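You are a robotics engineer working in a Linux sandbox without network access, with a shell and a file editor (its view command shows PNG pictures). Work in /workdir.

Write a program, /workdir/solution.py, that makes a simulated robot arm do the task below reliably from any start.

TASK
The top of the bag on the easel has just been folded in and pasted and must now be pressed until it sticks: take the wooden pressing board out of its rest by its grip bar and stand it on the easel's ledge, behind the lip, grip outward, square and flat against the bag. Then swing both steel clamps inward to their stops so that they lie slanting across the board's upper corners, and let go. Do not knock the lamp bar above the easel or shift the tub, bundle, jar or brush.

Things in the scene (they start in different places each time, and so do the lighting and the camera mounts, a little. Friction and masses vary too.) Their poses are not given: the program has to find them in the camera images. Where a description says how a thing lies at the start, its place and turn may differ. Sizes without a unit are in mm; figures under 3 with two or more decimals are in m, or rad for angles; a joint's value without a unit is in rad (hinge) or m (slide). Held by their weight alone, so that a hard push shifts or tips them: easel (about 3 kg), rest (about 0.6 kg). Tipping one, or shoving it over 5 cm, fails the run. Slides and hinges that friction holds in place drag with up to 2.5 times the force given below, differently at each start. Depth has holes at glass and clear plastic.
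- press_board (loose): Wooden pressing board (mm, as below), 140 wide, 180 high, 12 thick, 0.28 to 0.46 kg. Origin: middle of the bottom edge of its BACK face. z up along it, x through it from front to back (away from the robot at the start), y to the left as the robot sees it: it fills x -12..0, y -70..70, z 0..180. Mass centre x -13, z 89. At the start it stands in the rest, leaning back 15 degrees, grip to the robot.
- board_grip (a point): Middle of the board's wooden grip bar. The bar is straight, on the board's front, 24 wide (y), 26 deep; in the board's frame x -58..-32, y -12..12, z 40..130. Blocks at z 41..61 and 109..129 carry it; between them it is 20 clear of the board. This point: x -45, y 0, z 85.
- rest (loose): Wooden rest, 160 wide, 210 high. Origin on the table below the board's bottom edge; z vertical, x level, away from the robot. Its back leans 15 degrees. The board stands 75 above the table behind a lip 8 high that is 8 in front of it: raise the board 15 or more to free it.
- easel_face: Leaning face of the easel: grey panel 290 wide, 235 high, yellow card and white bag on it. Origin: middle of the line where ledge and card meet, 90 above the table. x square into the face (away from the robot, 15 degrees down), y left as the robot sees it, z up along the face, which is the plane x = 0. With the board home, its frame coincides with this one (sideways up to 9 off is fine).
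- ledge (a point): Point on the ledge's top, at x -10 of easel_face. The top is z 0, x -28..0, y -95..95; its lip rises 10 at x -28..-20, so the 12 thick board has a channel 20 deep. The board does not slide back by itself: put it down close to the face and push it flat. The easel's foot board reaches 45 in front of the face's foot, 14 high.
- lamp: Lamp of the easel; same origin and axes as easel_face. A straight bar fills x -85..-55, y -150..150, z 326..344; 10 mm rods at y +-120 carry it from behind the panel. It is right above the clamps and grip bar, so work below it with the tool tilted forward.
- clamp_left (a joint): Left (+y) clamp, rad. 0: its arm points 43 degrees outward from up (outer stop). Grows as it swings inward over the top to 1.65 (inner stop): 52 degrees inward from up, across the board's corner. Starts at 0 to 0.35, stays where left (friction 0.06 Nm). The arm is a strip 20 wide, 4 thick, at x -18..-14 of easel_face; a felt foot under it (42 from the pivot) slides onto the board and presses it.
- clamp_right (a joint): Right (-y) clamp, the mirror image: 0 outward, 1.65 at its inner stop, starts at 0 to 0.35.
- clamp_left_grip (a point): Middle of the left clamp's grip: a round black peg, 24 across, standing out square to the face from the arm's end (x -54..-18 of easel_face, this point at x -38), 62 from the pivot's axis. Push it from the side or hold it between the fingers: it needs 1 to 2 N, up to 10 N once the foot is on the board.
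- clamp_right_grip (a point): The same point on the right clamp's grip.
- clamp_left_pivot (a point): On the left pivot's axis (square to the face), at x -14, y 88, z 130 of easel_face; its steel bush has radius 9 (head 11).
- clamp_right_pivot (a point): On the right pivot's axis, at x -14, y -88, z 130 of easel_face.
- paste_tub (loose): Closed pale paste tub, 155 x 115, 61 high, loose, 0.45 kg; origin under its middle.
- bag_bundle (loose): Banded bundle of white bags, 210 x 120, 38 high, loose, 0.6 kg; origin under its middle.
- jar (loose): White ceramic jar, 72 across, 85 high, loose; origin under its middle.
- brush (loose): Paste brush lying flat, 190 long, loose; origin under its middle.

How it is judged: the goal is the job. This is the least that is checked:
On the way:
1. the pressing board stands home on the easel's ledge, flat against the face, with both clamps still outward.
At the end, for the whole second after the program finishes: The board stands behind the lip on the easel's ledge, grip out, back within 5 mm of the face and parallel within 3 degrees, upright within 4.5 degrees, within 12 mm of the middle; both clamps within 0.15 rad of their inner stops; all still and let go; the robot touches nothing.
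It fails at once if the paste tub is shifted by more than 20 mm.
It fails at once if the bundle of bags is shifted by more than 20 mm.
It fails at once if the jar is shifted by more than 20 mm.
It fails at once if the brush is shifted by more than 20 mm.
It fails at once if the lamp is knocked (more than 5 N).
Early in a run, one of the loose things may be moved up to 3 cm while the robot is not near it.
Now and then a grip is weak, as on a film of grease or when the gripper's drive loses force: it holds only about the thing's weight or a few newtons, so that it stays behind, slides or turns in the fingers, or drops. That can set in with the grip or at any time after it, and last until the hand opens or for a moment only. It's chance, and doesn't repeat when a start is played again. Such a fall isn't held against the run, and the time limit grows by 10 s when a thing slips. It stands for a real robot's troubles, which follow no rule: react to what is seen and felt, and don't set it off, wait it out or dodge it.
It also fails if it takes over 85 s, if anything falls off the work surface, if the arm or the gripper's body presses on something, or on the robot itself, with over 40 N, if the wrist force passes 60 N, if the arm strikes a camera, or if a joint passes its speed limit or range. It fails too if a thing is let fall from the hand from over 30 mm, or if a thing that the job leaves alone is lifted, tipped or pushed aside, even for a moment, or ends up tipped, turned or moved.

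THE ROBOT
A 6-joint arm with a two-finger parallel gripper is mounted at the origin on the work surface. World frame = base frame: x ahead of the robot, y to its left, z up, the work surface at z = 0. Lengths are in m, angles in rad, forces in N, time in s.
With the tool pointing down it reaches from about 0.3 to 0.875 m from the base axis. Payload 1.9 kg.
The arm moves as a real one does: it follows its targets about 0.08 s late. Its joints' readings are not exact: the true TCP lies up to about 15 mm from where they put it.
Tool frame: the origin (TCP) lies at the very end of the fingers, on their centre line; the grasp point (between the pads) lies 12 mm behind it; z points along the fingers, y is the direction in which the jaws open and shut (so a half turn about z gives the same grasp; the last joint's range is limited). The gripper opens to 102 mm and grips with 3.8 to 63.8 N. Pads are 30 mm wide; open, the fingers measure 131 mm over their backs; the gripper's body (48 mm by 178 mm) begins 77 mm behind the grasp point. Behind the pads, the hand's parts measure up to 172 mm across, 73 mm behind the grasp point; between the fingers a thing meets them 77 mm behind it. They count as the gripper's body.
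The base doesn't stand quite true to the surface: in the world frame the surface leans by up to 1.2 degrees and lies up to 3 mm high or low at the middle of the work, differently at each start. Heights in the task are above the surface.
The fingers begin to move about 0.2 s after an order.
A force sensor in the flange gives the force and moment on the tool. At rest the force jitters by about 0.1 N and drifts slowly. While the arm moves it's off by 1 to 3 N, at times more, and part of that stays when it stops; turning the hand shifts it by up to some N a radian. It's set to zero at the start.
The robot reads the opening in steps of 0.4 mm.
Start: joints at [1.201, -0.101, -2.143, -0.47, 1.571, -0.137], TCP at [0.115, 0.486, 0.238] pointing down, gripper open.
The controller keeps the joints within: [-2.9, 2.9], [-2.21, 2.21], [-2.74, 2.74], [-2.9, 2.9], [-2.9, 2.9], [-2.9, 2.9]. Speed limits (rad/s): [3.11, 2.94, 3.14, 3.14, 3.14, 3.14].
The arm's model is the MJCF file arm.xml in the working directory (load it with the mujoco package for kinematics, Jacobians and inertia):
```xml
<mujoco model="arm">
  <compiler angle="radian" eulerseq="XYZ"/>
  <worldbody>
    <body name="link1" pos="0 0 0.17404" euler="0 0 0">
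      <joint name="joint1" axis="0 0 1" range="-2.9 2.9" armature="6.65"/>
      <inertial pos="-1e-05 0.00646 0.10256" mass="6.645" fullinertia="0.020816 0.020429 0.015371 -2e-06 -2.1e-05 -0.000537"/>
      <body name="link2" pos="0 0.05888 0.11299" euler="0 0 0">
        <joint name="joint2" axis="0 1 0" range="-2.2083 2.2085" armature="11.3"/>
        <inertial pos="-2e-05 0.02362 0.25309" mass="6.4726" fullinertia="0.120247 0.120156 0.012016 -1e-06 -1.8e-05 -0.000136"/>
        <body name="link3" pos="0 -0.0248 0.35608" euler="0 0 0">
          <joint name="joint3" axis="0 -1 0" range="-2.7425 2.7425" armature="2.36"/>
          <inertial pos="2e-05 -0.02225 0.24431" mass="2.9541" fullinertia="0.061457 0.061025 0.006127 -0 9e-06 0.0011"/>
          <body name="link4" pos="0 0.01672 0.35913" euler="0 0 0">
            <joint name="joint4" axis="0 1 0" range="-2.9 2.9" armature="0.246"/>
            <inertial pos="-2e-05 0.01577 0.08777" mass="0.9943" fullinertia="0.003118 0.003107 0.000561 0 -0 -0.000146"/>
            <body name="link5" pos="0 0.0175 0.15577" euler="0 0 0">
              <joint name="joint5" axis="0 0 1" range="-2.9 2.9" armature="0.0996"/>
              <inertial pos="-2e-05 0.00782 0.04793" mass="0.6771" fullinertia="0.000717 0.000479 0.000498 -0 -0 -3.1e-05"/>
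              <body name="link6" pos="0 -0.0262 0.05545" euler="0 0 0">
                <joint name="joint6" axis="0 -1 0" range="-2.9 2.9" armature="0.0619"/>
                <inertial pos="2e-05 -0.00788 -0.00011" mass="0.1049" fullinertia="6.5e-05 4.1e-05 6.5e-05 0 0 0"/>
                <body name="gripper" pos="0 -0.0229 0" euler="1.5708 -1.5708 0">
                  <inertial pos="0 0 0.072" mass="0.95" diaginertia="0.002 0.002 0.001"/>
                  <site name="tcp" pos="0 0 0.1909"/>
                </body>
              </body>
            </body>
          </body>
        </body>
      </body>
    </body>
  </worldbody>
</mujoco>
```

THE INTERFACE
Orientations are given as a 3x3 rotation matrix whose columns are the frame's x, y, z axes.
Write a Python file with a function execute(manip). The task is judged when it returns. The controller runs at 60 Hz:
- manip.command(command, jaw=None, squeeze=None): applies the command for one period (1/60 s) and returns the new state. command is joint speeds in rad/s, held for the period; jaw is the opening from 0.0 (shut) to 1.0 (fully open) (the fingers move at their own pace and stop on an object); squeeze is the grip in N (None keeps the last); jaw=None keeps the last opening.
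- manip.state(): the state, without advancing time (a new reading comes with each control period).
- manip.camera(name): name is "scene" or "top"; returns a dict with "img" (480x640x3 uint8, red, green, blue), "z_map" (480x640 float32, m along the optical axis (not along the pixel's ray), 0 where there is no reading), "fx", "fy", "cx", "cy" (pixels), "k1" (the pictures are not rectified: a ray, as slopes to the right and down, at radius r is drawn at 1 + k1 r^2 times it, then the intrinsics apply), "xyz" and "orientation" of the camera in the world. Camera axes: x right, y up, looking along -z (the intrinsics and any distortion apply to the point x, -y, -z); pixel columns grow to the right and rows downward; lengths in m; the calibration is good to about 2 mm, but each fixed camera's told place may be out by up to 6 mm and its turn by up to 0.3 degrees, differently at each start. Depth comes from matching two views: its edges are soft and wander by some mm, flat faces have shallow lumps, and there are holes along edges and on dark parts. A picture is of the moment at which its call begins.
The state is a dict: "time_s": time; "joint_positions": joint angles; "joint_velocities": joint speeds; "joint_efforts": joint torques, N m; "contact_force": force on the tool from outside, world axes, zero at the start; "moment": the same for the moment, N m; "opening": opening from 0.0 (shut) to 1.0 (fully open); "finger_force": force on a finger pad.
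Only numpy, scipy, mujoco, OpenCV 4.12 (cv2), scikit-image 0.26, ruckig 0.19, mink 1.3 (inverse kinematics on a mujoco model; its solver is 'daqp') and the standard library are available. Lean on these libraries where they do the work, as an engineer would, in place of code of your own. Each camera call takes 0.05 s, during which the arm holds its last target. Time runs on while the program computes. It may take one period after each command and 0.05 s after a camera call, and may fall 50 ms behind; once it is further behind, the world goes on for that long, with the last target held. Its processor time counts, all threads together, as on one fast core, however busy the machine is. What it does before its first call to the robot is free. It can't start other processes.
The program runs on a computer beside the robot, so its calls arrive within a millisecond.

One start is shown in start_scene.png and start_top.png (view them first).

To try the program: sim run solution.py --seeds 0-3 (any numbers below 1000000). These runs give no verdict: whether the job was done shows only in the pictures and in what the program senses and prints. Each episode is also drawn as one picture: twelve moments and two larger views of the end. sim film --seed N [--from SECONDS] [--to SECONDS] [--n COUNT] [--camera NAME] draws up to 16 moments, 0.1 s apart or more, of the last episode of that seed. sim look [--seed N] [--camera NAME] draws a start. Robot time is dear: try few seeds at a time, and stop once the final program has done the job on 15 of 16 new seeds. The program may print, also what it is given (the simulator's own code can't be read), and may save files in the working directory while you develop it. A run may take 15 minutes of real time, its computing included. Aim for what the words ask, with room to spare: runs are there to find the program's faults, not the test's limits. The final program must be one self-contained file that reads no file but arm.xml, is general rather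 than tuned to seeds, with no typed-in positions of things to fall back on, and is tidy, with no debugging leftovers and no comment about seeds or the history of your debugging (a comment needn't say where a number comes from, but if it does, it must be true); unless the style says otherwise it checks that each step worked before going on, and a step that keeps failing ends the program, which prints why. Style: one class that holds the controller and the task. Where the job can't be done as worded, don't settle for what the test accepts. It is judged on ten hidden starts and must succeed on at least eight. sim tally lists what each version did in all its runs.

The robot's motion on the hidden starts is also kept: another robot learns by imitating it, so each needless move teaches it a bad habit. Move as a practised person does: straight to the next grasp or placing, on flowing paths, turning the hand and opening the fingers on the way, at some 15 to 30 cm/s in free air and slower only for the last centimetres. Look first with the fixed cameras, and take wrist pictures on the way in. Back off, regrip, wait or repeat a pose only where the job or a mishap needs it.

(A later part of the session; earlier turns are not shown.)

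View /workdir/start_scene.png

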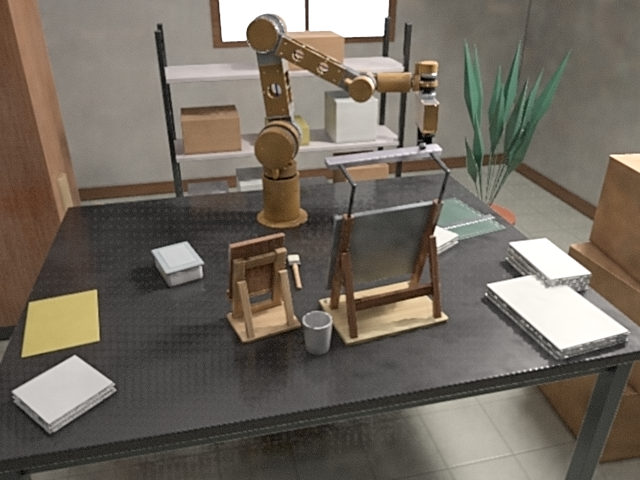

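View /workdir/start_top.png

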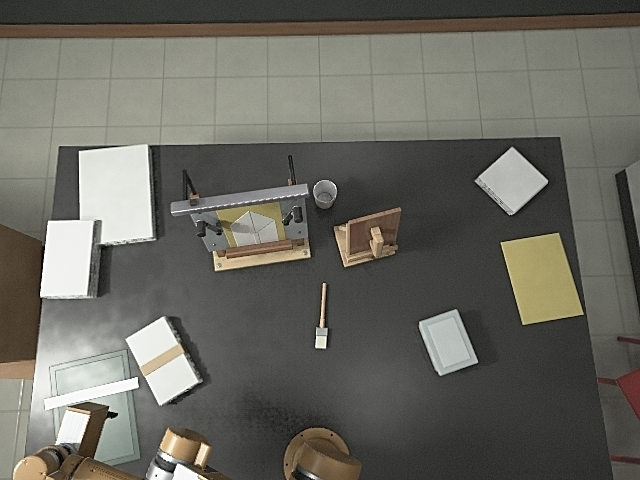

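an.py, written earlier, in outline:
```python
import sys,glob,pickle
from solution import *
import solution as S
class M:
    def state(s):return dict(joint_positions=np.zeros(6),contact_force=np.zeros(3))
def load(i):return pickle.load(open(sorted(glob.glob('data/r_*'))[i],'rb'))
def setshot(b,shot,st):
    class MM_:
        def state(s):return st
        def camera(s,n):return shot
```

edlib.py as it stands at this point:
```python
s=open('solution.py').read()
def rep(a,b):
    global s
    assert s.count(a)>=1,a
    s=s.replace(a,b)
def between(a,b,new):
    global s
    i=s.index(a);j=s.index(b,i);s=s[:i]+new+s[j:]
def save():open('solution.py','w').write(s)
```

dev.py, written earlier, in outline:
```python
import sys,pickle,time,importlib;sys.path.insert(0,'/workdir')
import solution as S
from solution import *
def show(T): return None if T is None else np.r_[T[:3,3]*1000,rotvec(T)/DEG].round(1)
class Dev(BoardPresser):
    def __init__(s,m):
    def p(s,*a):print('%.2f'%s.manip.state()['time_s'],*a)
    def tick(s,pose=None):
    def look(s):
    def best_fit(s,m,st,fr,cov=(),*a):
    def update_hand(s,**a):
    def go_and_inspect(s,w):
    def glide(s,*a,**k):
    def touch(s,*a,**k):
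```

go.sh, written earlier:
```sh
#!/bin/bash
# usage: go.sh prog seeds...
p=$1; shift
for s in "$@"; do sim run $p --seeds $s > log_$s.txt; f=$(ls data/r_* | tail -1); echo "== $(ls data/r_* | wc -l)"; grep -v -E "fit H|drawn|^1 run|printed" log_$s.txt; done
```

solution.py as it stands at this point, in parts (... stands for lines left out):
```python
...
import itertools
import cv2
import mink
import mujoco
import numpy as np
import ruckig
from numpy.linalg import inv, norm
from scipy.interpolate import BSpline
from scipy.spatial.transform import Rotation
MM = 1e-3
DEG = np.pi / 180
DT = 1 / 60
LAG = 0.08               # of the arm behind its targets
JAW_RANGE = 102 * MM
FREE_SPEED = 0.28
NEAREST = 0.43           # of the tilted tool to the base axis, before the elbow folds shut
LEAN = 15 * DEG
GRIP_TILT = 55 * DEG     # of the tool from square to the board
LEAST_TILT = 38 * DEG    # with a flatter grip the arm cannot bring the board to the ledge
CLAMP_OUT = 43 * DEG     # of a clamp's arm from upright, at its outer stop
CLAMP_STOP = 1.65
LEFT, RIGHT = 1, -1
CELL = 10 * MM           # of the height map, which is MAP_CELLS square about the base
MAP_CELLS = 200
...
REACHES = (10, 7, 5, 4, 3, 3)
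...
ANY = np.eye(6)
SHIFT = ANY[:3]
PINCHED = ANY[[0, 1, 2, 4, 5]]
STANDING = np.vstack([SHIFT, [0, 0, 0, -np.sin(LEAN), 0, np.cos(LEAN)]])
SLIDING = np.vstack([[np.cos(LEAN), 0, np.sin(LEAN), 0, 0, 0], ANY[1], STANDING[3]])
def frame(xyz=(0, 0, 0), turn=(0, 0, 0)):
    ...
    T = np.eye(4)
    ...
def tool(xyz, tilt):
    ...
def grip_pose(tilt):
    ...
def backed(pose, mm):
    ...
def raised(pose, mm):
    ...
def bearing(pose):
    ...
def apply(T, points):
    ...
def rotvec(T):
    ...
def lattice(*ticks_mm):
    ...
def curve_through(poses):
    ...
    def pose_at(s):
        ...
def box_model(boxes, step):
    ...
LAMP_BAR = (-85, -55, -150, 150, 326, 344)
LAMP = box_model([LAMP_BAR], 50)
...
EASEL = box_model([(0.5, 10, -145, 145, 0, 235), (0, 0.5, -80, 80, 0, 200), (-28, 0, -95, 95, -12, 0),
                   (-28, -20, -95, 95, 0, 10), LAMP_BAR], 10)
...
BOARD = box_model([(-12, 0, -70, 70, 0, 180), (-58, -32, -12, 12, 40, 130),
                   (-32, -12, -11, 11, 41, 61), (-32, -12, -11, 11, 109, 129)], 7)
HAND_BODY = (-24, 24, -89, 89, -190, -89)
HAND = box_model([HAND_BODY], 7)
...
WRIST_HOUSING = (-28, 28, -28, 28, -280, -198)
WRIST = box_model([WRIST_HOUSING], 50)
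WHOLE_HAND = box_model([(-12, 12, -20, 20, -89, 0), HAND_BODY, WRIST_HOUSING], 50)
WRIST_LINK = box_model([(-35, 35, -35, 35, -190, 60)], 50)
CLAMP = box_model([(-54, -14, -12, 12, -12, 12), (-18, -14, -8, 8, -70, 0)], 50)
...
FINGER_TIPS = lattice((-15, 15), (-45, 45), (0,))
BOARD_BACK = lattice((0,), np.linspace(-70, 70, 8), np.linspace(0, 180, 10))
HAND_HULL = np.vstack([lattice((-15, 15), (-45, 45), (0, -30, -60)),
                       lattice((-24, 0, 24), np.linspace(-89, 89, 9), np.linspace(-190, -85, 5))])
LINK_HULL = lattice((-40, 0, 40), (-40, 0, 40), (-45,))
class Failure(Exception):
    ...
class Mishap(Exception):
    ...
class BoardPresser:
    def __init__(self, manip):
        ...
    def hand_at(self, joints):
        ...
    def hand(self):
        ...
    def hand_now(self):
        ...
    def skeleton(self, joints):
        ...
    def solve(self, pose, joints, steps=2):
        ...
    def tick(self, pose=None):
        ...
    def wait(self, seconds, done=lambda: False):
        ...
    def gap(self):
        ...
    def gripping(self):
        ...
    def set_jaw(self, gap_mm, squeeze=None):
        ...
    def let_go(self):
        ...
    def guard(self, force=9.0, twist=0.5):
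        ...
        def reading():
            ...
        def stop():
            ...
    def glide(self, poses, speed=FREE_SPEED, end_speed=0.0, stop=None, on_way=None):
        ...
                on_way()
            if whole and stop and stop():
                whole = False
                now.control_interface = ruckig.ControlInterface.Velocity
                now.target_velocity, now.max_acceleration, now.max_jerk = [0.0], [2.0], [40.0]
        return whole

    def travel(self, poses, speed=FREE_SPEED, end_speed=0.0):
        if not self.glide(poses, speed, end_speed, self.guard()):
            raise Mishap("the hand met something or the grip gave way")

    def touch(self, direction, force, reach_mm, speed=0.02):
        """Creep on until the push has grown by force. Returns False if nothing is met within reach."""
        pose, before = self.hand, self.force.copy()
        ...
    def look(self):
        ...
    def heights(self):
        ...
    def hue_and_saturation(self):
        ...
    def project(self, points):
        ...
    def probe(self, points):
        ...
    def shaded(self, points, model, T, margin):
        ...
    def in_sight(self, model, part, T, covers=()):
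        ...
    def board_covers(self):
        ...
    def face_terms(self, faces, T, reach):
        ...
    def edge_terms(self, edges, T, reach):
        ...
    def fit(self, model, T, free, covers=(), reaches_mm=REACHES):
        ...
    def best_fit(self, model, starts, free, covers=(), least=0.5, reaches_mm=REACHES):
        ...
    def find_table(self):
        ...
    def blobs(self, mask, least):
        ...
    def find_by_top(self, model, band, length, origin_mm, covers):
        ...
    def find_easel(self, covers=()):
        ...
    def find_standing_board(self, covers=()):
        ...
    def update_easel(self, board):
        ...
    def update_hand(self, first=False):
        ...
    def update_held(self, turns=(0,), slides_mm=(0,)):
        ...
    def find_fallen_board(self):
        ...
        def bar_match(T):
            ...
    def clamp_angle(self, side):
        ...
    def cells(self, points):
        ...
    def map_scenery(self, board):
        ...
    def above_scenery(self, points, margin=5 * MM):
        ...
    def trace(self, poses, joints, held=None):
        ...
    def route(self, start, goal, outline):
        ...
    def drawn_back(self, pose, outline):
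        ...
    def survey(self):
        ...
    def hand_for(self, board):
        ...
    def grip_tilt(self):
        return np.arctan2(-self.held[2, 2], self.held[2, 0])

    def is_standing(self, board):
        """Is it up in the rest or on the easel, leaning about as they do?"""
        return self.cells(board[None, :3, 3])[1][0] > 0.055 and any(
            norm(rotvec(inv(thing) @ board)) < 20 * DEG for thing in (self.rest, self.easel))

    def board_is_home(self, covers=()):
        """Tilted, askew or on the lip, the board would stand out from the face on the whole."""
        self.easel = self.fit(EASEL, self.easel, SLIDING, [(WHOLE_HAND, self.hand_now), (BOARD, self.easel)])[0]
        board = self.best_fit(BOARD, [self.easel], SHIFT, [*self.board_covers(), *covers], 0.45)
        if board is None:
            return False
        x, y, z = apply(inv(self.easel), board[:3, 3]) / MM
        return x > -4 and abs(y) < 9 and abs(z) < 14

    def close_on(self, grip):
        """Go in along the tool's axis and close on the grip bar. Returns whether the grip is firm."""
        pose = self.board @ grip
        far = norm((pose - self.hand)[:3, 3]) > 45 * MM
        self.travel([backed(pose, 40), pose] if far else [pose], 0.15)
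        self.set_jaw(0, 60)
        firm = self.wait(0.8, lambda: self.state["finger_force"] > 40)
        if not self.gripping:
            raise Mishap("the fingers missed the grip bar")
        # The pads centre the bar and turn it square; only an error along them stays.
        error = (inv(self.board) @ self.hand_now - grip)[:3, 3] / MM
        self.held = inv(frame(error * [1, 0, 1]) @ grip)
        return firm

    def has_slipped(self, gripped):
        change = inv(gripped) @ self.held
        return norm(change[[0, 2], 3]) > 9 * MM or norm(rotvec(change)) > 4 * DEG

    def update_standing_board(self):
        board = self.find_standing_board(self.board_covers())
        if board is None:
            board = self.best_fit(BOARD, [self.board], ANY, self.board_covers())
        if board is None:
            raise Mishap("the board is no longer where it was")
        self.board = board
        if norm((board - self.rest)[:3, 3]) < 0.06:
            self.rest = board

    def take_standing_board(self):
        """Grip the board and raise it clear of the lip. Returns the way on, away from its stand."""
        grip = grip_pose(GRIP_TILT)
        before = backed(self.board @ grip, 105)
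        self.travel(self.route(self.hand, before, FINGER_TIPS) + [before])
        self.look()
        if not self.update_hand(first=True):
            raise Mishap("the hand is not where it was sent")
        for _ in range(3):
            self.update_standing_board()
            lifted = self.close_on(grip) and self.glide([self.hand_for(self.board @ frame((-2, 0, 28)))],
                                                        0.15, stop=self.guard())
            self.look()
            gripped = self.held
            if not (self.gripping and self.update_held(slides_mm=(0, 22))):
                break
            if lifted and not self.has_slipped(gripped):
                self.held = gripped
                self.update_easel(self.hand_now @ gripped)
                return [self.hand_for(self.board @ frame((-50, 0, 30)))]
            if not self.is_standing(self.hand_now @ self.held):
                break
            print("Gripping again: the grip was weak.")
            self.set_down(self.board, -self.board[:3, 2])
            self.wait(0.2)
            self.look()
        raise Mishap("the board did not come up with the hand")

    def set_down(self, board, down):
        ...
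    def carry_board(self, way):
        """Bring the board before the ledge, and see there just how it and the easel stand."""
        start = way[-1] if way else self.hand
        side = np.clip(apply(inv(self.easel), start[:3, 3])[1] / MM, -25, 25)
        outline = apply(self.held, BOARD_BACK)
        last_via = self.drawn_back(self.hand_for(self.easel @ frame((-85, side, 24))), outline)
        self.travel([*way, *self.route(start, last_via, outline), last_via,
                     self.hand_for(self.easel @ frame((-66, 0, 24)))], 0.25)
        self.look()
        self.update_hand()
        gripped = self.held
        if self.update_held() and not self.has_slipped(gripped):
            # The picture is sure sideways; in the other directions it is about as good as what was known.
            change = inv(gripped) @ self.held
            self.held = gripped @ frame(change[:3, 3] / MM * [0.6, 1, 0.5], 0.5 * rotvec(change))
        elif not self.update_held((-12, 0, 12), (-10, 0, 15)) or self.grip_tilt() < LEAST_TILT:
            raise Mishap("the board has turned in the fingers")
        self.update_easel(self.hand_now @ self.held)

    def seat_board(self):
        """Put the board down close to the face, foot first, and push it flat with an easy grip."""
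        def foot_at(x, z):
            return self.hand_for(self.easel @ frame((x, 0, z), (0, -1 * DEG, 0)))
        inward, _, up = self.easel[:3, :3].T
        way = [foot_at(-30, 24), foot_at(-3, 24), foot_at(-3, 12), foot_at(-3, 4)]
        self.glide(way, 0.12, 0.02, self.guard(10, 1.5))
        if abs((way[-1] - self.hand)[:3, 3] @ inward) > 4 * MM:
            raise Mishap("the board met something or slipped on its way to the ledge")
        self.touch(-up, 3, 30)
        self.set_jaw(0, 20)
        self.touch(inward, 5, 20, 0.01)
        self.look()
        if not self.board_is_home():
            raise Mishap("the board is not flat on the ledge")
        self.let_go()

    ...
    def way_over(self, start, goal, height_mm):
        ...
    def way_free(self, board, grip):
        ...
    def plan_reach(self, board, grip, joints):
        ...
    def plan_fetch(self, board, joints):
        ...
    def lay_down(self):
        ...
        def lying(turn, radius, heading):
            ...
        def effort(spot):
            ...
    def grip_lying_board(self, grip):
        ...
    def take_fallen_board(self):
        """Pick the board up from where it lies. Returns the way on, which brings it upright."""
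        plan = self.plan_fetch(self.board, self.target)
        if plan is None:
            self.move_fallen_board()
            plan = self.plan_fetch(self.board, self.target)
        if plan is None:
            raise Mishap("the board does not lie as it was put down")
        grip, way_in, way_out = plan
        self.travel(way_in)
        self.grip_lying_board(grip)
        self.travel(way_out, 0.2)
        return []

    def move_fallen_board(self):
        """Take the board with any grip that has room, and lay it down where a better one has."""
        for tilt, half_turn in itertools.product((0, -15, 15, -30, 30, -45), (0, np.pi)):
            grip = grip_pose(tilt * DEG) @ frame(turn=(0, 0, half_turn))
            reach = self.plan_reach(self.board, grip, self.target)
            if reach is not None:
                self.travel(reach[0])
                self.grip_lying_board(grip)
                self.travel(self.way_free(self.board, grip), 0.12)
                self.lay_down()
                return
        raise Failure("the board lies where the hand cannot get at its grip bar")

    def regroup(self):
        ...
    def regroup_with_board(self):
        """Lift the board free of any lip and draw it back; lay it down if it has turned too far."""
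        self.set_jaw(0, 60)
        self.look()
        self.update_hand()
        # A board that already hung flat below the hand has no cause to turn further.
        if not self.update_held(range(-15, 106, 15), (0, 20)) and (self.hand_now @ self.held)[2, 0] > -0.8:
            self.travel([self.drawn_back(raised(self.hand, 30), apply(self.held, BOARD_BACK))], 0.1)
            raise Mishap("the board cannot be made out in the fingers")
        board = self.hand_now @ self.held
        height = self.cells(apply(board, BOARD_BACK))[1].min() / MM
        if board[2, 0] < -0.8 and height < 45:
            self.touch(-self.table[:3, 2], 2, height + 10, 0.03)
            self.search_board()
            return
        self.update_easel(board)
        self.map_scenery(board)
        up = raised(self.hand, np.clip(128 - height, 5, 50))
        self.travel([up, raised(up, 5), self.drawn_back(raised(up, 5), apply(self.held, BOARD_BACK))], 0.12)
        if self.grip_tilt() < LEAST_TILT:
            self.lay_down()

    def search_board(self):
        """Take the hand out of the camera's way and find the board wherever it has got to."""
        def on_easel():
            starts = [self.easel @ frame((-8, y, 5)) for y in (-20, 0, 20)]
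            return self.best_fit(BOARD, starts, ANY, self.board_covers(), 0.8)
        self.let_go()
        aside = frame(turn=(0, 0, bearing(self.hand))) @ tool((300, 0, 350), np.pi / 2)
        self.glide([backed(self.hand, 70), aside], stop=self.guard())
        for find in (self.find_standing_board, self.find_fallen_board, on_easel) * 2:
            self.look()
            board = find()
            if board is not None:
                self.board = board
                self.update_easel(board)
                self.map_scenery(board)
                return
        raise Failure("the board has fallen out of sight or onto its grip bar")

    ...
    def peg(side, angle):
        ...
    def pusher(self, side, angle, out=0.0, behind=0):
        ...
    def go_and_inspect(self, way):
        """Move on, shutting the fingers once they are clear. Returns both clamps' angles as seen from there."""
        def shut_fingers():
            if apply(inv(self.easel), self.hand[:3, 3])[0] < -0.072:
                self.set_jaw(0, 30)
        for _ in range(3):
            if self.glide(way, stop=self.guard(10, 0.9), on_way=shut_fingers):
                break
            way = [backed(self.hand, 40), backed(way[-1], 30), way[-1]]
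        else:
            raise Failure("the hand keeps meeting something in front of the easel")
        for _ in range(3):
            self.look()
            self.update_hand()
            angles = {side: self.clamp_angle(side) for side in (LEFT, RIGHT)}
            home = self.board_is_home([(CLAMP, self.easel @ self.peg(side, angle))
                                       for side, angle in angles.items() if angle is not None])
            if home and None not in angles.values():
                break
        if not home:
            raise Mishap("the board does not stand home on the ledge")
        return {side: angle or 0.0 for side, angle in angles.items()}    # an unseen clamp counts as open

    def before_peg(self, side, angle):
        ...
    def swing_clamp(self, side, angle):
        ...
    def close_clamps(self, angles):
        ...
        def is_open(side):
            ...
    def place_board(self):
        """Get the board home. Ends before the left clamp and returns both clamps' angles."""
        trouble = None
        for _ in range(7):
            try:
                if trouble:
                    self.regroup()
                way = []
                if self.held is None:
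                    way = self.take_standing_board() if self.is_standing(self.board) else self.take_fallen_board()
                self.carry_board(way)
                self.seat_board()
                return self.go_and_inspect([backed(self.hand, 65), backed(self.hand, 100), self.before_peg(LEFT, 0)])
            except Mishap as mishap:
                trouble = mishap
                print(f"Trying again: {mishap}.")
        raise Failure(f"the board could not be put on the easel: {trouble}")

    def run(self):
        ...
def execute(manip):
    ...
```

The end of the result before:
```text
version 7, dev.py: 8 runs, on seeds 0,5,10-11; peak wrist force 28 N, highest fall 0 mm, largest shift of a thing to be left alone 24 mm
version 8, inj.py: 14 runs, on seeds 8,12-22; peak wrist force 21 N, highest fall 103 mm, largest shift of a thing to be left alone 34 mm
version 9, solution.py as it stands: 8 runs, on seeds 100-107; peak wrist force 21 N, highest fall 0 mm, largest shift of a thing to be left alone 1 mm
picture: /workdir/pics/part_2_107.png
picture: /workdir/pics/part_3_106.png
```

```bash
cd /workdir; ./go.sh dev.py 106 107; cat log_106.txt | head -40; python - <<'E'
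from an import *
ims=[]
for i in (14,15,18,27,31,29):
    log,shots=load(i)
    a=[s[0]['img'][100:420,100:560,::-1] for s in (shots[0],shots[-1])];ims.append(cv2.addWeighted(a[0],.5,a[1],.5,0))
cv2.imwrite('pics/a.png',np.vstack([np.hstack(ims[:3]),np.hstack(ims[3:])]))
E
```

View /workdir/pics/a.png

View /workdir/pics/part_3_106.png

View /workdir/pics/part_2_107.png

```text
== 37
seed 106: ran (24.87 s, 0.07 s of it while the program computed)
  peaks (forces smoothed over 0.04 s; joint_speed as a share of its limit): {'wrist_N': 10.76, 'joint_speed': 0.37}
    0.05  fit B 1 [678.6 187.1  81.7   1.9  14.3  -8.5] from first [-0.7 -2.6 -0.5 -0.3  0.   1.1]
    2.72  fit B 1 [678.5 187.4  81.8   2.   14.3  -9.3] from first [-1.4 -3.8 -0.6 -0.5 -0.   1.8]
    4.52 glide False gap 24.1 ff 11.7
    4.57  fit B 2 [676.4 187.1  83.2   2.   14.9  -9.4] from first [-1.5 -0.6 -8.5 -0.   0.6 -0.1]
    Gripping again: the grip was weak.
    4.67 touch True went 0.1 [ 34.1 372.2   5.4] ff 11.6
    5.20  fit B 1 [678.6 187.2  81.4   1.9  14.3  -9. ] from first [-1.2 -1.2 -0.9  0.2  0.  -0.6]
    6.60  fit B 2 [676.2 188.1 109.7   2.4  17.8  -9.2] from first [-8.2 -0.4 -5.9  0.   4.  -0.3]
    Gripping again: the grip was weak.
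    7.50 touch True went 7.1 [ 36.6 372.1  -4.8] ff 60.0
    8.03  fit B 1 [683.1 187.1  80.9   1.9  14.3  -8.8] from first [-0.7 -0.8 -1.4 -0.2 -0.   0.8]
    9.43  fit B 2 [689.6 186.3 111.7   2.1  13.9  -8.9] from first [-0.1 -0.  -0.7  0.   0.1 -0. ]
    11.80  fit B 1 [ 601.  -192.8  125.6    1.    15.7    0.9] from first [-2.9 -1.2 -4.8 -0.   1.4  1.8]
    13.33 touch True went 5.4 [-2.1 -0.3  0.6] ff 59.9
    13.62 touch True went 1.9 [-0.6 -1.1  0.5] ff 20.1
    13.67  fit B 1 [ 659.3 -194.5   90.     0.8   14.2   -0.7] from first [-3.2 -1.6 -0.9 -0.   0.  -0. ]
    15.77  fit B 1 [ 662.9 -193.4   88.1    0.8   14.2   -1. ] from first [ 0.3  0.2 -2.  -0.   0.   0. ]
    15.77  clamps [0.3, 0.05]
    18.18 touch True went 5.4 [-32.6  61.2 174.3] ff 4.0
    20.27  fit B 1 [ 662.7 -193.7   88.6    0.9   14.2   -1.1] from first [ 0.  -0.4 -1.5 -0.   0.   0. ]
    20.27  clamps [1.66, 0.09]
    22.68 touch True went 5.7 [-33.5 -61.2 173.7] ff 3.6
    23.50  fit B 1 [ 662.  -194.5   89.3    0.8   14.2   -0.7] from first [-1.  -1.2 -1.   0.   0.   0. ]
    23.50  clamps [1.67, 1.65]
    23.50 DONE
    qmin [-0.81, -0.21, -2.38, -1.78, 1.35, -0.7] qmax [1.2, 0.59, -1.76, -0.47, 2.21, 0.38]
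== 38
seed 107: ran (26.36 s, 0.14 s of it while the program computed)
  peaks (forces smoothed over 0.04 s; joint_speed as a share of its limit): {'wrist_N': 20.9, 'joint_speed': 0.37}
    0.05  fit B 1 [ 610.2 -167.8   68.    -3.    15.2   18.1] from first [-1.  -0.7  1.1 -0.3  0.   1.2]
    3.55  fit B 1 [ 610.2 -168.1   67.3   -3.    15.2   18.2] from first [-2.1 -0.6  0.1 -0.1 -0.   0.2]
    5.57  fit B 2 [ 618.3 -167.1   98.5   -3.2   14.5   18.2] from first [ 1.1 -0.4  1.1 -0.  -0.4  0. ]
    7.62  fit B 1 [545.3 128.6 117.2  -1.3  16.3   5.7] from first [-2.7  0.3 -0.3  0.   0.8  0.6]
    9.23 touch True went 7.4 [-1.9  0.1 -1.3] ff 59.5
    9.60 touch True went 2.7 [ 0.8  0.1 -0.7] ff 20.0
    9.65  fit B 1 [610.3 132.   96.6  -1.4  15.3   5.3] from first [-0.5  0.  17.8  0.   0.  -0. ]
    Trying again: the board is not flat on the ledge.
    10.28  fit B 18 [601.9 131.6  80.1  -1.3  16.8   5.4] from first [-28.8  -0.2  -6.2   0.1  17.8   0.2]
    12.68  fit B 1 [549.3 127.1 116.3  -1.3  14.5   5.1] from first [ 1.8  0.8 -1.  -0.  -1.  -0.2]
    14.20 touch True went 6.1 [-2.4  0.2 -0.3] ff 60.0
    15.30 touch True went 10.0 [8.9 0.3 3.1] ff 20.0
    15.35  fit B 1 [613.4 132.   82.2  -1.3  15.3   5.1] from first [-0.6 -0.3  2.6 -0.   0.  -0. ]
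    17.47  fit B 1 [613.8 131.4  80.   -1.3  15.3   5.1] from first [-0.  -0.9  0.4 -0.   0.   0. ]
    17.47  clamps [0.09, 0.21]
    19.78 touch True went 3.4 [-33.3  62.6 176.7] ff 3.6
    21.85  fit B 1 [614.2 133.   80.1  -1.3  15.3   5.1] from first [ 0.6  0.6  0.7  0.  -0.   0. ]
    21.85  clamps [1.68, 0.27]
    24.18 touch True went 5.4 [-32.8 -61.3 174.5] ff 3.0
    25.00  fit B 1 [613.8 131.   80.2  -1.3  15.3   5.2] from first [-0.3 -1.6  0.5  0.  -0.  -0. ]
    25.00  clamps [1.69, 1.7]
    25.00 DONE
    qmin [-0.53, -0.44, -2.51, -1.8, 1.08, -0.85] qmax [1.2, 0.5, -2.03, -0.47, 1.98, 0.37]
seed 106: ran (24.87 s, 0.07 s of it while the program computed)
  peaks (forces smoothed over 0.04 s; joint_speed as a share of its limit): {'wrist_N': 10.76, 'joint_speed': 0.37}
  printed:
    0.05  fit E 1 [ 638.2 -184.2   89.3    0.8   14.2   -0.9] from first [ 0.5  0.  -1.6 -0.  -0.   0.1]
    0.05  fit B 1 [678.6 187.1  81.7   1.9  14.3  -8.5] from first [-0.7 -2.6 -0.5 -0.3  0.   1.1]
    2.67 glide True gap 59.8 ff 0.0
    2.72  fit H True [-0.1 -2.9 10.7]
    2.72  fit B 1 [678.5 187.4  81.8   2.   14.3  -9.3] from first [-1.4 -3.8 -0.6 -0.5 -0.   1.8]
    3.82 glide True gap 59.8 ff 0.0
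    4.52 glide False gap 24.1 ff 11.7
    4.57  fit B 2 [676.4 187.1  83.2   2.   14.9  -9.4] from first [-1.5 -0.6 -8.5 -0.   0.6 -0.1]
    Gripping again: the grip was weak.
    4.67 touch True went 0.1 [ 34.1 372.2   5.4] ff 11.6
    5.20  fit B 1 [678.6 187.2  81.4   1.9  14.3  -9. ] from first [-1.2 -1.2 -0.9  0.2  0.  -0.6]
    5.63 glide True gap 59.8 ff 0.0
    6.55 glide True gap 23.7 ff 60.0
    6.60  fit B 2 [676.2 188.1 109.7   2.4  17.8  -9.2] from first [-8.2 -0.4 -5.9  0.   4.  -0.3]
    Gripping again: the grip was weak.
    7.05 glide True gap 23.7 ff 60.0
    7.50 touch True went 7.1 [ 36.6 372.1  -4.8] ff 60.0
    8.03  fit B 1 [683.1 187.1  80.9   1.9  14.3  -8.8] from first [-0.7 -0.8 -1.4 -0.2 -0.   0.8]
    8.47 glide True gap 59.8 ff 0.0
    9.38 glide True gap 23.7 ff 59.9
    9.43  fit B 2 [689.6 186.3 111.7   2.1  13.9  -8.9] from first [-0.1 -0.  -0.7  0.   0.1 -0. ]
    9.43  fit E 1 [ 662.8 -193.3   90.3    0.8   14.2   -0.9] from first [ 0.2  0.1 -0.9  0.   0.  -0.1]
    11.75 glide True gap 23.7 ff 59.9
    11.80  fit H True [ 1.1 -2.2 11.1]
    11.80  fit B 1 [ 601.  -192.8  125.6    1.    15.7    0.9] from first [-2.9 -1.2 -4.8 -0.   1.4  1.8]
    11.80  fit E 1 [ 662.7 -193.4   90.1    0.8   14.2   -0.9] from first [ 0.5 -0.6 -1.1 -0.  -0.   0.1]
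    12.97 glide True gap 23.7 ff 59.9
    13.33 touch True went 5.4 [-2.1 -0.3  0.6] ff 59.9
    13.62 touch True went 1.9 [-0.6 -1.1  0.5] ff 20.1
    13.67  fit B 1 [ 659.3 -194.5   90.     0.8   14.2   -0.7] from first [-3.2 -1.6 -0.9 -0.   0.  -0. ]
    15.72 glide True gap 0.4 ff 0.0
    15.77  fit H True [-0.1 -1.9  9.5]
    15.77  fit B 1 [ 662.9 -193.4   88.1    0.8   14.2   -1. ] from first [ 0.3  0.2 -2.  -0.   0.   0. ]
    15.77  clamps [0.3, 0.05]
    17.82 glide True gap 0.4 ff 0.7
    18.18 touch True went 5.4 [-32.6  61.2 174.3] ff 4.0
    20.22 glide True gap 0.4 ff 0.0
```

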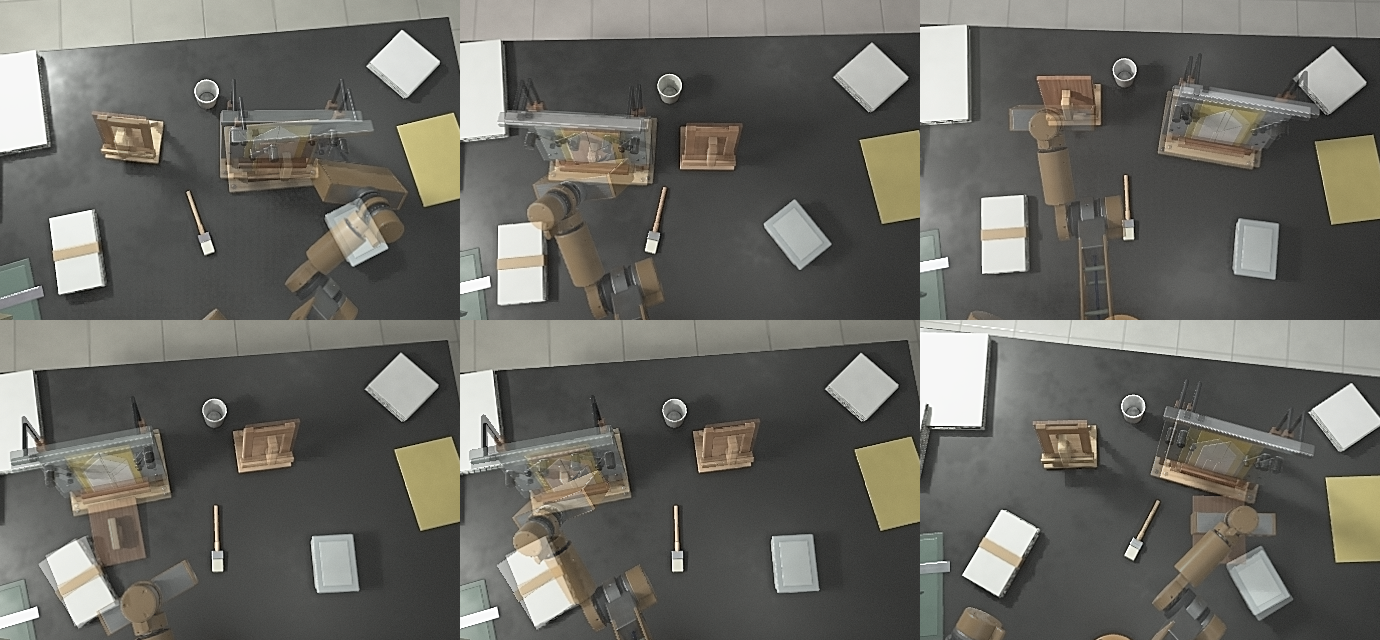

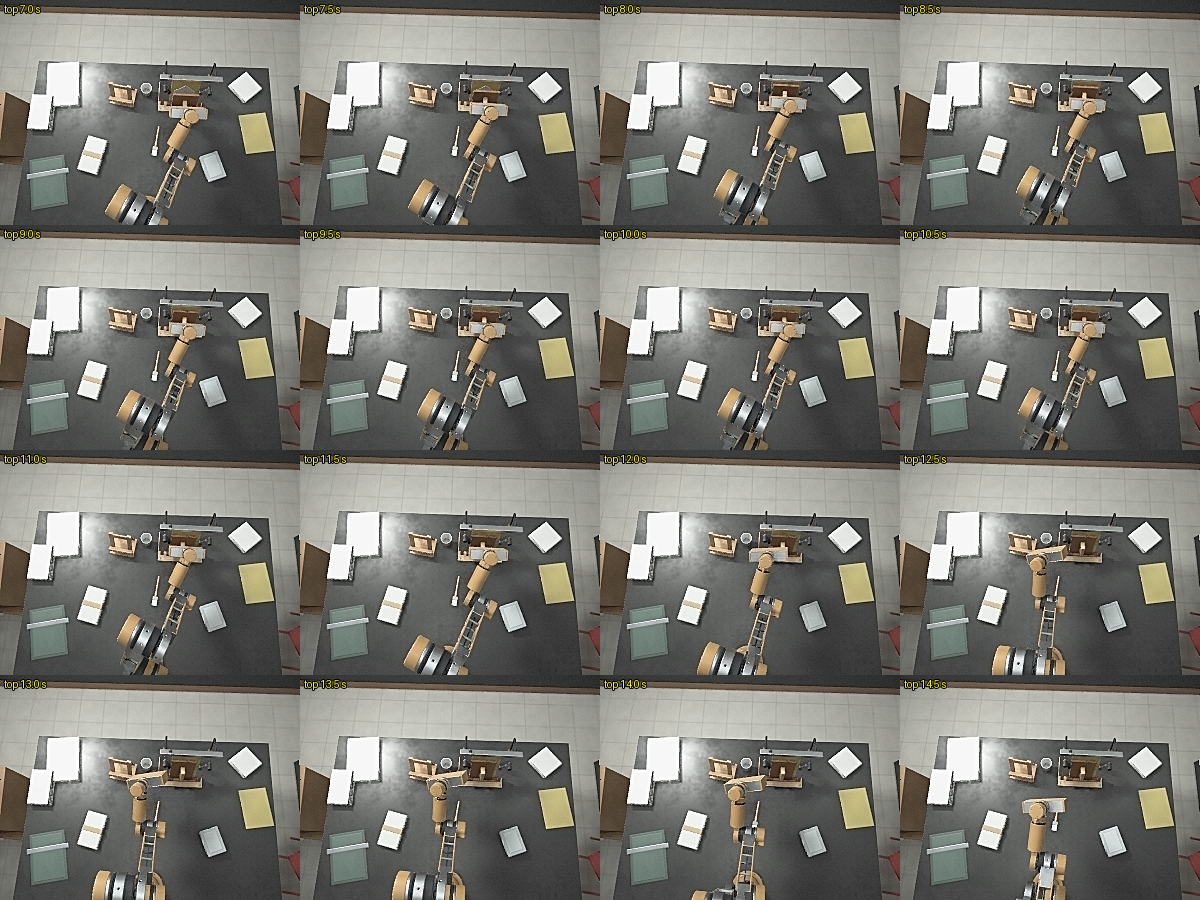

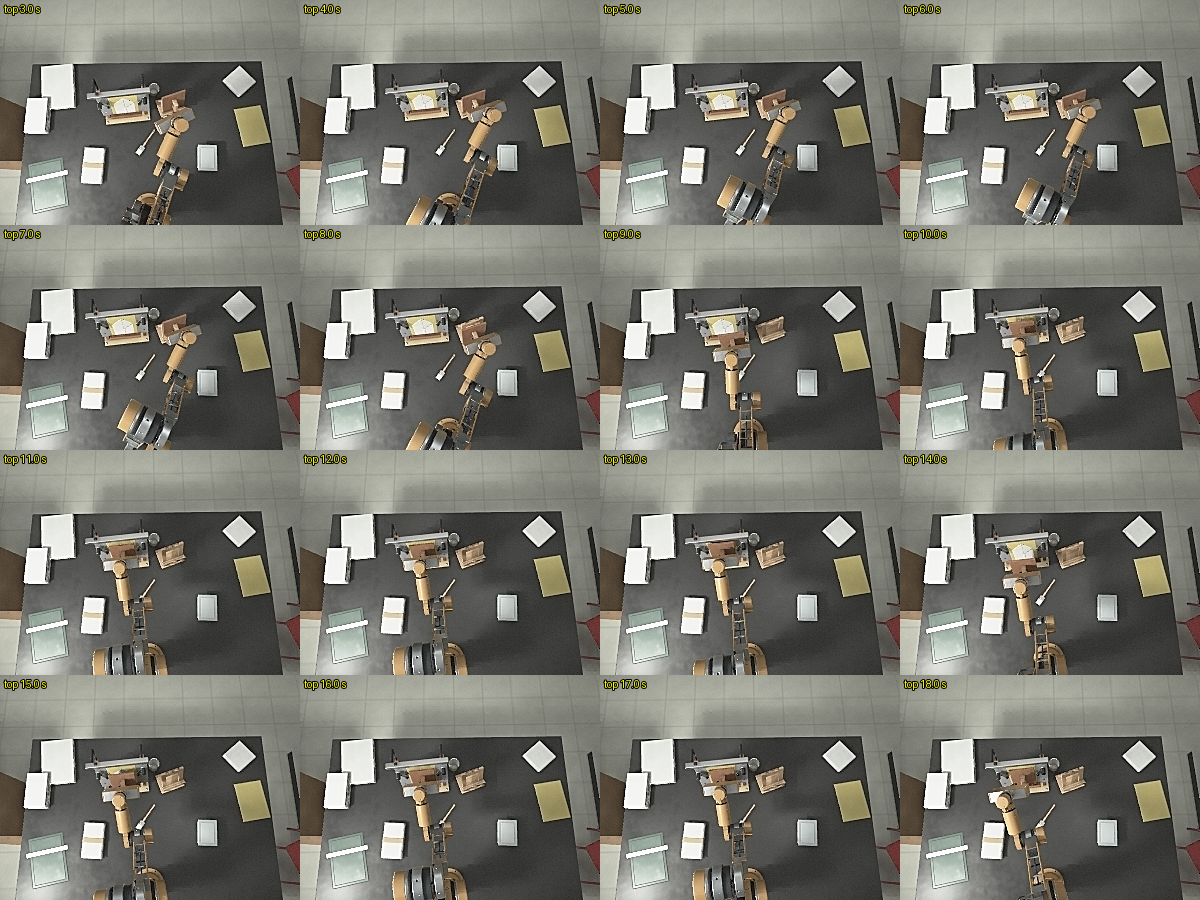

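```bash
cd /workdir; python - <<'E'
from edlib import *
between('    def board_is_home','    def close_on','''    def board_is_home(self, covers=()):
        """Tilted, askew or on the lip, the board would stand out from the face on the whole."""
        self.easel = self.fit(EASEL, self.easel, SLIDING, [(WHOLE_HAND, self.hand_now), (BOARD, self.easel)])[0]
        covers = [*self.board_covers(), *covers]
        starts = [self.easel @ frame((0, y, 0)) for y in (-8, 0, 8)]
        board = self.best_fit(BOARD, starts, ANY[:2], covers, 0.45, (4, 3, 3))
        if board is None:
            return False
        _, normals, gap, _ = self.face_terms(self.in_sight(BOARD, "faces", board, covers), board, 12 * MM)
        x, y, _ = apply(inv(self.easel), board[:3, 3])
        return np.median(gap[normals[:, 0] < 0]) - x < 4 * MM and abs(y) < 9 * MM

''')
between('    def guard','    def glide','''    def guard(self, force=9.0, twist=0.5, after_contact=False):
        """A test for glide: has the hand run into something, or is the board getting away?

        The sensor's reading wanders as the hand turns, so it is compared with its recent level.
        Just after a contact, the time in which that load lets up is left out.
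        """
        def reading():
            # The moment about the jaws' axis counts less: it swings as the hand speeds up and slows down.
            return np.r_[self.force, self.state["moment"] @ self.hand_now[:3, :3] * [1, 0.55, 1]]
        level, grip = reading(), self.state["finger_force"]
        armed = self.state["time_s"] + 0.5 * after_contact

        def stop():
            now = reading()
            if self.state["time_s"] < armed:
                level[:] = now
            change = now - level
            level[:] += change * DT / 0.5
            slipping = self.held is not None and (not self.gripping or self.state["finger_force"] < 0.6 * grip)
            return norm(change[:3]) > force or norm(change[3:]) > twist or slipping
        return stop

''')
rep('''    def travel(self, poses, speed=FREE_SPEED, end_speed=0.0):
        if not self.glide(poses, speed, end_speed, self.guard()):''','''    def travel(self, poses, speed=FREE_SPEED, after_contact=False):
        if not self.glide(poses, speed, stop=self.guard(after_contact=after_contact)):''')
rep('self.travel(way_out, 0.2)','self.travel(way_out, 0.2, after_contact=True)')
rep('self.travel(self.way_free(self.board, grip), 0.12)','self.travel(self.way_free(self.board, grip), 0.12, after_contact=True)')
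rep('''            self.travel([self.drawn_back(raised(self.hand, 30), apply(self.held, BOARD_BACK))], 0.1)
''','''            self.back_off(30)
''')
rep('''        up = raised(self.hand, np.clip(128 - height, 5, 50))
        self.travel([up, raised(up, 5), self.drawn_back(raised(up, 5), apply(self.held, BOARD_BACK))], 0.12)
''','''        self.back_off(np.clip(130 - height, 10, 50))
''')
rep('''    def search_board''','''    def back_off(self, up_mm):
        self.travel([raised(self.hand, up_mm)], 0.12, after_contact=True)
        self.travel([self.drawn_back(self.hand, apply(self.held, BOARD_BACK))], 0.12)

    def search_board''')
rep('stop=self.guard(10, 0.9), on_way','stop=self.guard(10, 0.9, after_contact=True), on_way')
rep('aside], stop=self.guard())','aside], stop=self.guard(after_contact=True))')
between('    def has_slipped','    def update_standing_board','''    def has_slipped(self, gripped, mm, degrees):
        """Has the board slid or turned between the pads since it was held as gripped?"""
        change = self.held @ inv(gripped)
        return norm(change[[0, 2], 3]) > mm * MM or norm(rotvec(change)) > degrees * DEG

''')
rep('''            lifted = self.close_on(grip) and self.glide([self.hand_for(self.board @ frame((-2, 0, 28)))],
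                                                        0.15, stop=self.guard())
''','''            # On the easel, the board is centred as it rises, so that it does not catch under a clamp.
            off_centre = apply(inv(self.easel), self.board[:3, 3])[1] / MM
            up = self.board @ frame((-2, -off_centre if abs(off_centre) < 20 else 0, 28))
            lifted = self.close_on(grip) and self.glide([self.hand_for(up)], 0.15, stop=self.guard(after_contact=True))
''')
rep('if lifted and not self.has_slipped(gripped):','if lifted and not self.has_slipped(gripped, 13, 8):')
rep('return [self.hand_for(self.board @ frame((-50, 0, 30)))]','return [self.hand_for(up @ frame((-48, 0, 2)))]')
rep('and not self.has_slipped(gripped):','and not self.has_slipped(gripped, 9, 5):')
rep('''        self.touch(inward, 5, 20, 0.01)
        self.look()
        if not self.board_is_home():
            raise Mishap("the board is not flat on the ledge")
        self.let_go()
''','''        for reach in (20, 6):
            self.touch(inward, 5, reach, 0.01)
            self.look()
            if self.board_is_home():
                self.let_go()
                return
        raise Mishap("the board is not flat on the ledge")
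''')
rep('''                    self.regroup()
                way = []
''','''                    self.regroup()
                    if self.held is None and self.is_standing(self.board) and self.board_is_home():
                        return self.go_and_inspect([self.before_peg(LEFT, 0)])
                way = []
''')
save()
E
cat > t13.py <<'E'
from an import *
from dev import show
import time
class P(BoardPresser):
    def best_fit(s,*a):s.r=super().best_fit(*a);return s.r
    def face_terms(s,*a):s.ft=super().face_terms(*a);return s.ft
for i in range(16,38):
    log,shots=load(i);b=P(M());setshot(b,*shots[0][:2]);o=[]
    for shot,st,it in shots[2:]:
        l=min(log,key=lambda l:abs(l[1]['time_s']-st['time_s']-.1));b.easel=l[5];b.offset=l[3];setshot(b,shot,st)
        h=b.board_is_home([(CLAMP,b.easel@b.peg(s,a)) for s in(1,-1) if (a:=b.clamp_angle(s)) is not None])
        if b.r is None:o.append('-');continue
        x,y,_=apply(inv(b.easel),b.r[:3,3])*1000;o.append('%s(%.1f %.1f)'%('H' if h else 'n',np.median(b.ft[2][b.ft[1][:,0]<0])*1000-x,y))
    print(i,*o)
# guard margins in recorded free moves
for i in (16,17,19,21,22,24,25,26,32,33,35,36,37):
    log,shots=load(i);b=P(M());out=[];cur=None
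    for tag,st,tg,off,z,E in log:
        r=st['moment']@b.hand_at(st['joint_positions'])[:3,:3]*[1,.55,1]
        if tag!=cur:
            cur=tag;lv=r.copy()
            if tag.startswith('glide'):out.append([st['time_s'],0])
        if tag.startswith('glide'):c=r-lv;lv+=c*DT/.5;out[-1][1]=max(out[-1][1],norm(c))
    print(i,' '.join('%.0f:%.2f'%tuple(o) for o in out[:-4]))
E
OMP_NUM_THREADS=1 python t13.py
```

```text
16 - - H(0.5 -0.6) H(0.8 -0.8) H(0.8 -0.7) H(1.7 -0.1)
17 n(-11.9 10.0) H(-10.6 -7.8) H(0.2 0.3) H(-1.2 0.1) H(-0.4 0.8) H(-0.0 -0.3)
18 n(-11.3 -9.7) n(-10.7 -9.7) n(-11.2 -9.7) - n(-11.1 -10.0) n(-11.6 -9.4) n(-11.5 -9.7) n(-10.8 -9.8) n(-11.5 -9.3) n(-11.1 -9.8) n(-11.1 -9.8) n(-11.3 -9.4)
19 - - H(-0.3 0.0) H(-1.0 0.2) H(-1.1 0.1) H(0.1 -0.2)
20 n(-10.5 -9.8) - H(-0.1 0.3) - n(-10.5 9.1) H(1.4 0.0) H(-0.4 -0.1) H(-0.1 -0.3) H(-0.5 -1.4)
21 n(-12.3 -10.7) - n(-11.4 9.1) H(1.5 0.1) H(1.0 0.3) H(-0.2 -0.1) H(1.6 0.0)
22 n(-11.8 9.2) - n(-11.7 9.2) - H(-0.1 0.4) H(0.3 0.5) H(-0.4 0.4) H(0.8 -0.4)
23 H(-10.4 8.5) n(-10.0 9.1) - - H(0.9 -0.6) H(-0.8 -0.5) H(0.6 -0.3) H(0.8 -1.4)
24 - - H(-10.4 7.4) n(-9.8 9.0) H(3.0 1.2) H(-0.4 -0.2) H(0.1 0.1) H(-0.3 -0.5)
25 n(-11.3 9.5) - - H(-10.7 -8.9) H(1.1 0.5) H(-0.2 0.4) H(-1.0 0.9) H(0.2 0.5)
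26 n(-11.9 -9.8) - - - - H(-0.3 -0.4) H(-0.5 -0.0) H(-0.3 -0.2) H(-0.6 -0.2)
27 - - -
28 - - - - - - - H(-0.5 0.3) H(-0.3 -0.6) H(0.1 0.4) H(0.4 -0.8)
29 H(-11.0 9.0) n(-10.9 9.9) n(-11.5 9.3) n(-11.5 9.3) n(-11.1 -9.9) n(-11.1 -9.8) n(-11.6 -9.7) - -
30 n(-11.6 -9.6) - n(9.3 1.9) - - - H(1.1 0.9) H(0.3 0.3) H(0.8 1.2) H(-0.2 -0.2)
31 - - - - H(-1.6 1.3) H(-1.8 0.9) H(-1.2 0.9) H(1.5 -0.4)
32 H(-11.0 9.0) n(-10.9 9.9) n(-11.5 9.3) n(-11.5 9.3) n(-10.8 9.9) H(0.3 -0.1) H(-0.7 -0.2) H(-0.9 -0.0) H(-1.6 -0.8)
33 H(-9.9 -4.4) H(-9.4 -4.3) H(-10.8 8.1) n(-9.8 10.0) H(1.7 -0.0) H(0.4 -0.8) H(-0.2 -0.6) H(2.0 -0.7)
34 n(-11.9 10.4) - H(0.5 1.4) H(-0.8 0.4) H(0.2 0.6) H(1.2 -1.0)
35 n(-11.5 -9.2) n(-10.9 -9.8) - H(1.0 -1.4) H(0.8 -0.6) H(0.8 -0.9) H(1.0 -0.9)
36 - - - - n(-11.1 9.4) - H(3.0 -0.7) H(-0.2 0.4) H(0.0 0.0) H(1.2 -0.8)
37 n(-11.4 10.3) - H(1.4 -0.2) H(0.7 -0.1) - H(0.9 -0.5) H(0.2 -0.7) H(-0.4 0.6) H(0.1 -1.3)
16 0:0.12 2:0.09 4:0.46 4:0.21 7:0.42 9:0.35
17 0:0.14 3:0.04 5:0.40 5:0.14 7:0.08 10:0.26
19 0:0.07 2:0.03 4:0.41 4:0.13 6:0.07 10:0.66
21 0:0.13 3:0.06 4:0.42 5:0.45 6:0.09 8:0.15 9:0.13 10:0.08 11:0.29 13:0.08 14:0.48 17:0.25 18:0.07 20:0.28
22 0:0.08 3:0.05 4:0.23 5:0.22 7:0.06 9:0.05 10:0.04 11:0.40 13:0.15 15:0.07 16:0.03 17:0.18 19:0.03 20:0.91 22:0.08 23:0.06 26:0.56
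24 0:0.09 2:0.04 4:0.08 5:0.02 5:0.39 6:0.15 9:0.06 11:0.27
25 0:0.08 4:0.05 5:0.34 6:0.22 8:0.08 9:0.04 11:0.05 12:0.47 13:0.16 15:0.04 16:0.04 17:0.23 19:0.05 20:0.56 23:0.16 24:0.06 26:0.25
26 0:0.12 2:0.08 4:0.42 4:0.13 7:0.24 10:0.51 11:0.15 13:0.10 13:0.06 14:0.19 16:0.07 17:0.98 20:0.12 22:1.20 24:0.25
32 0:0.11 2:0.04 4:0.26 4:0.13 7:0.17 8:0.07 10:0.05 11:0.05 12:0.86 14:0.07 15:0.06 16:0.04 17:0.21 19:0.05 20:0.86 23:0.09 24:0.07 26:0.26
33 0:0.09 3:0.05 4:0.29 5:0.04 6:0.35 6:0.13 9:0.05 11:0.28
35 0:0.10 3:0.04 4:0.30 5:0.31 7:0.08 8:0.14 10:0.06 11:0.05 11:0.21 13:0.04 14:0.55 17:0.17 19:0.06 21:0.25
36 0:0.09 3:0.03 4:0.26 5:0.03 6:0.29 7:0.35 8:0.05 9:0.29 9:0.13 12:0.14 14:0.27
37 0:0.11 4:0.07 5:0.31 6:0.17 8:0.08 10:0.86 12:0.06 13:1.13 16:0.25
```

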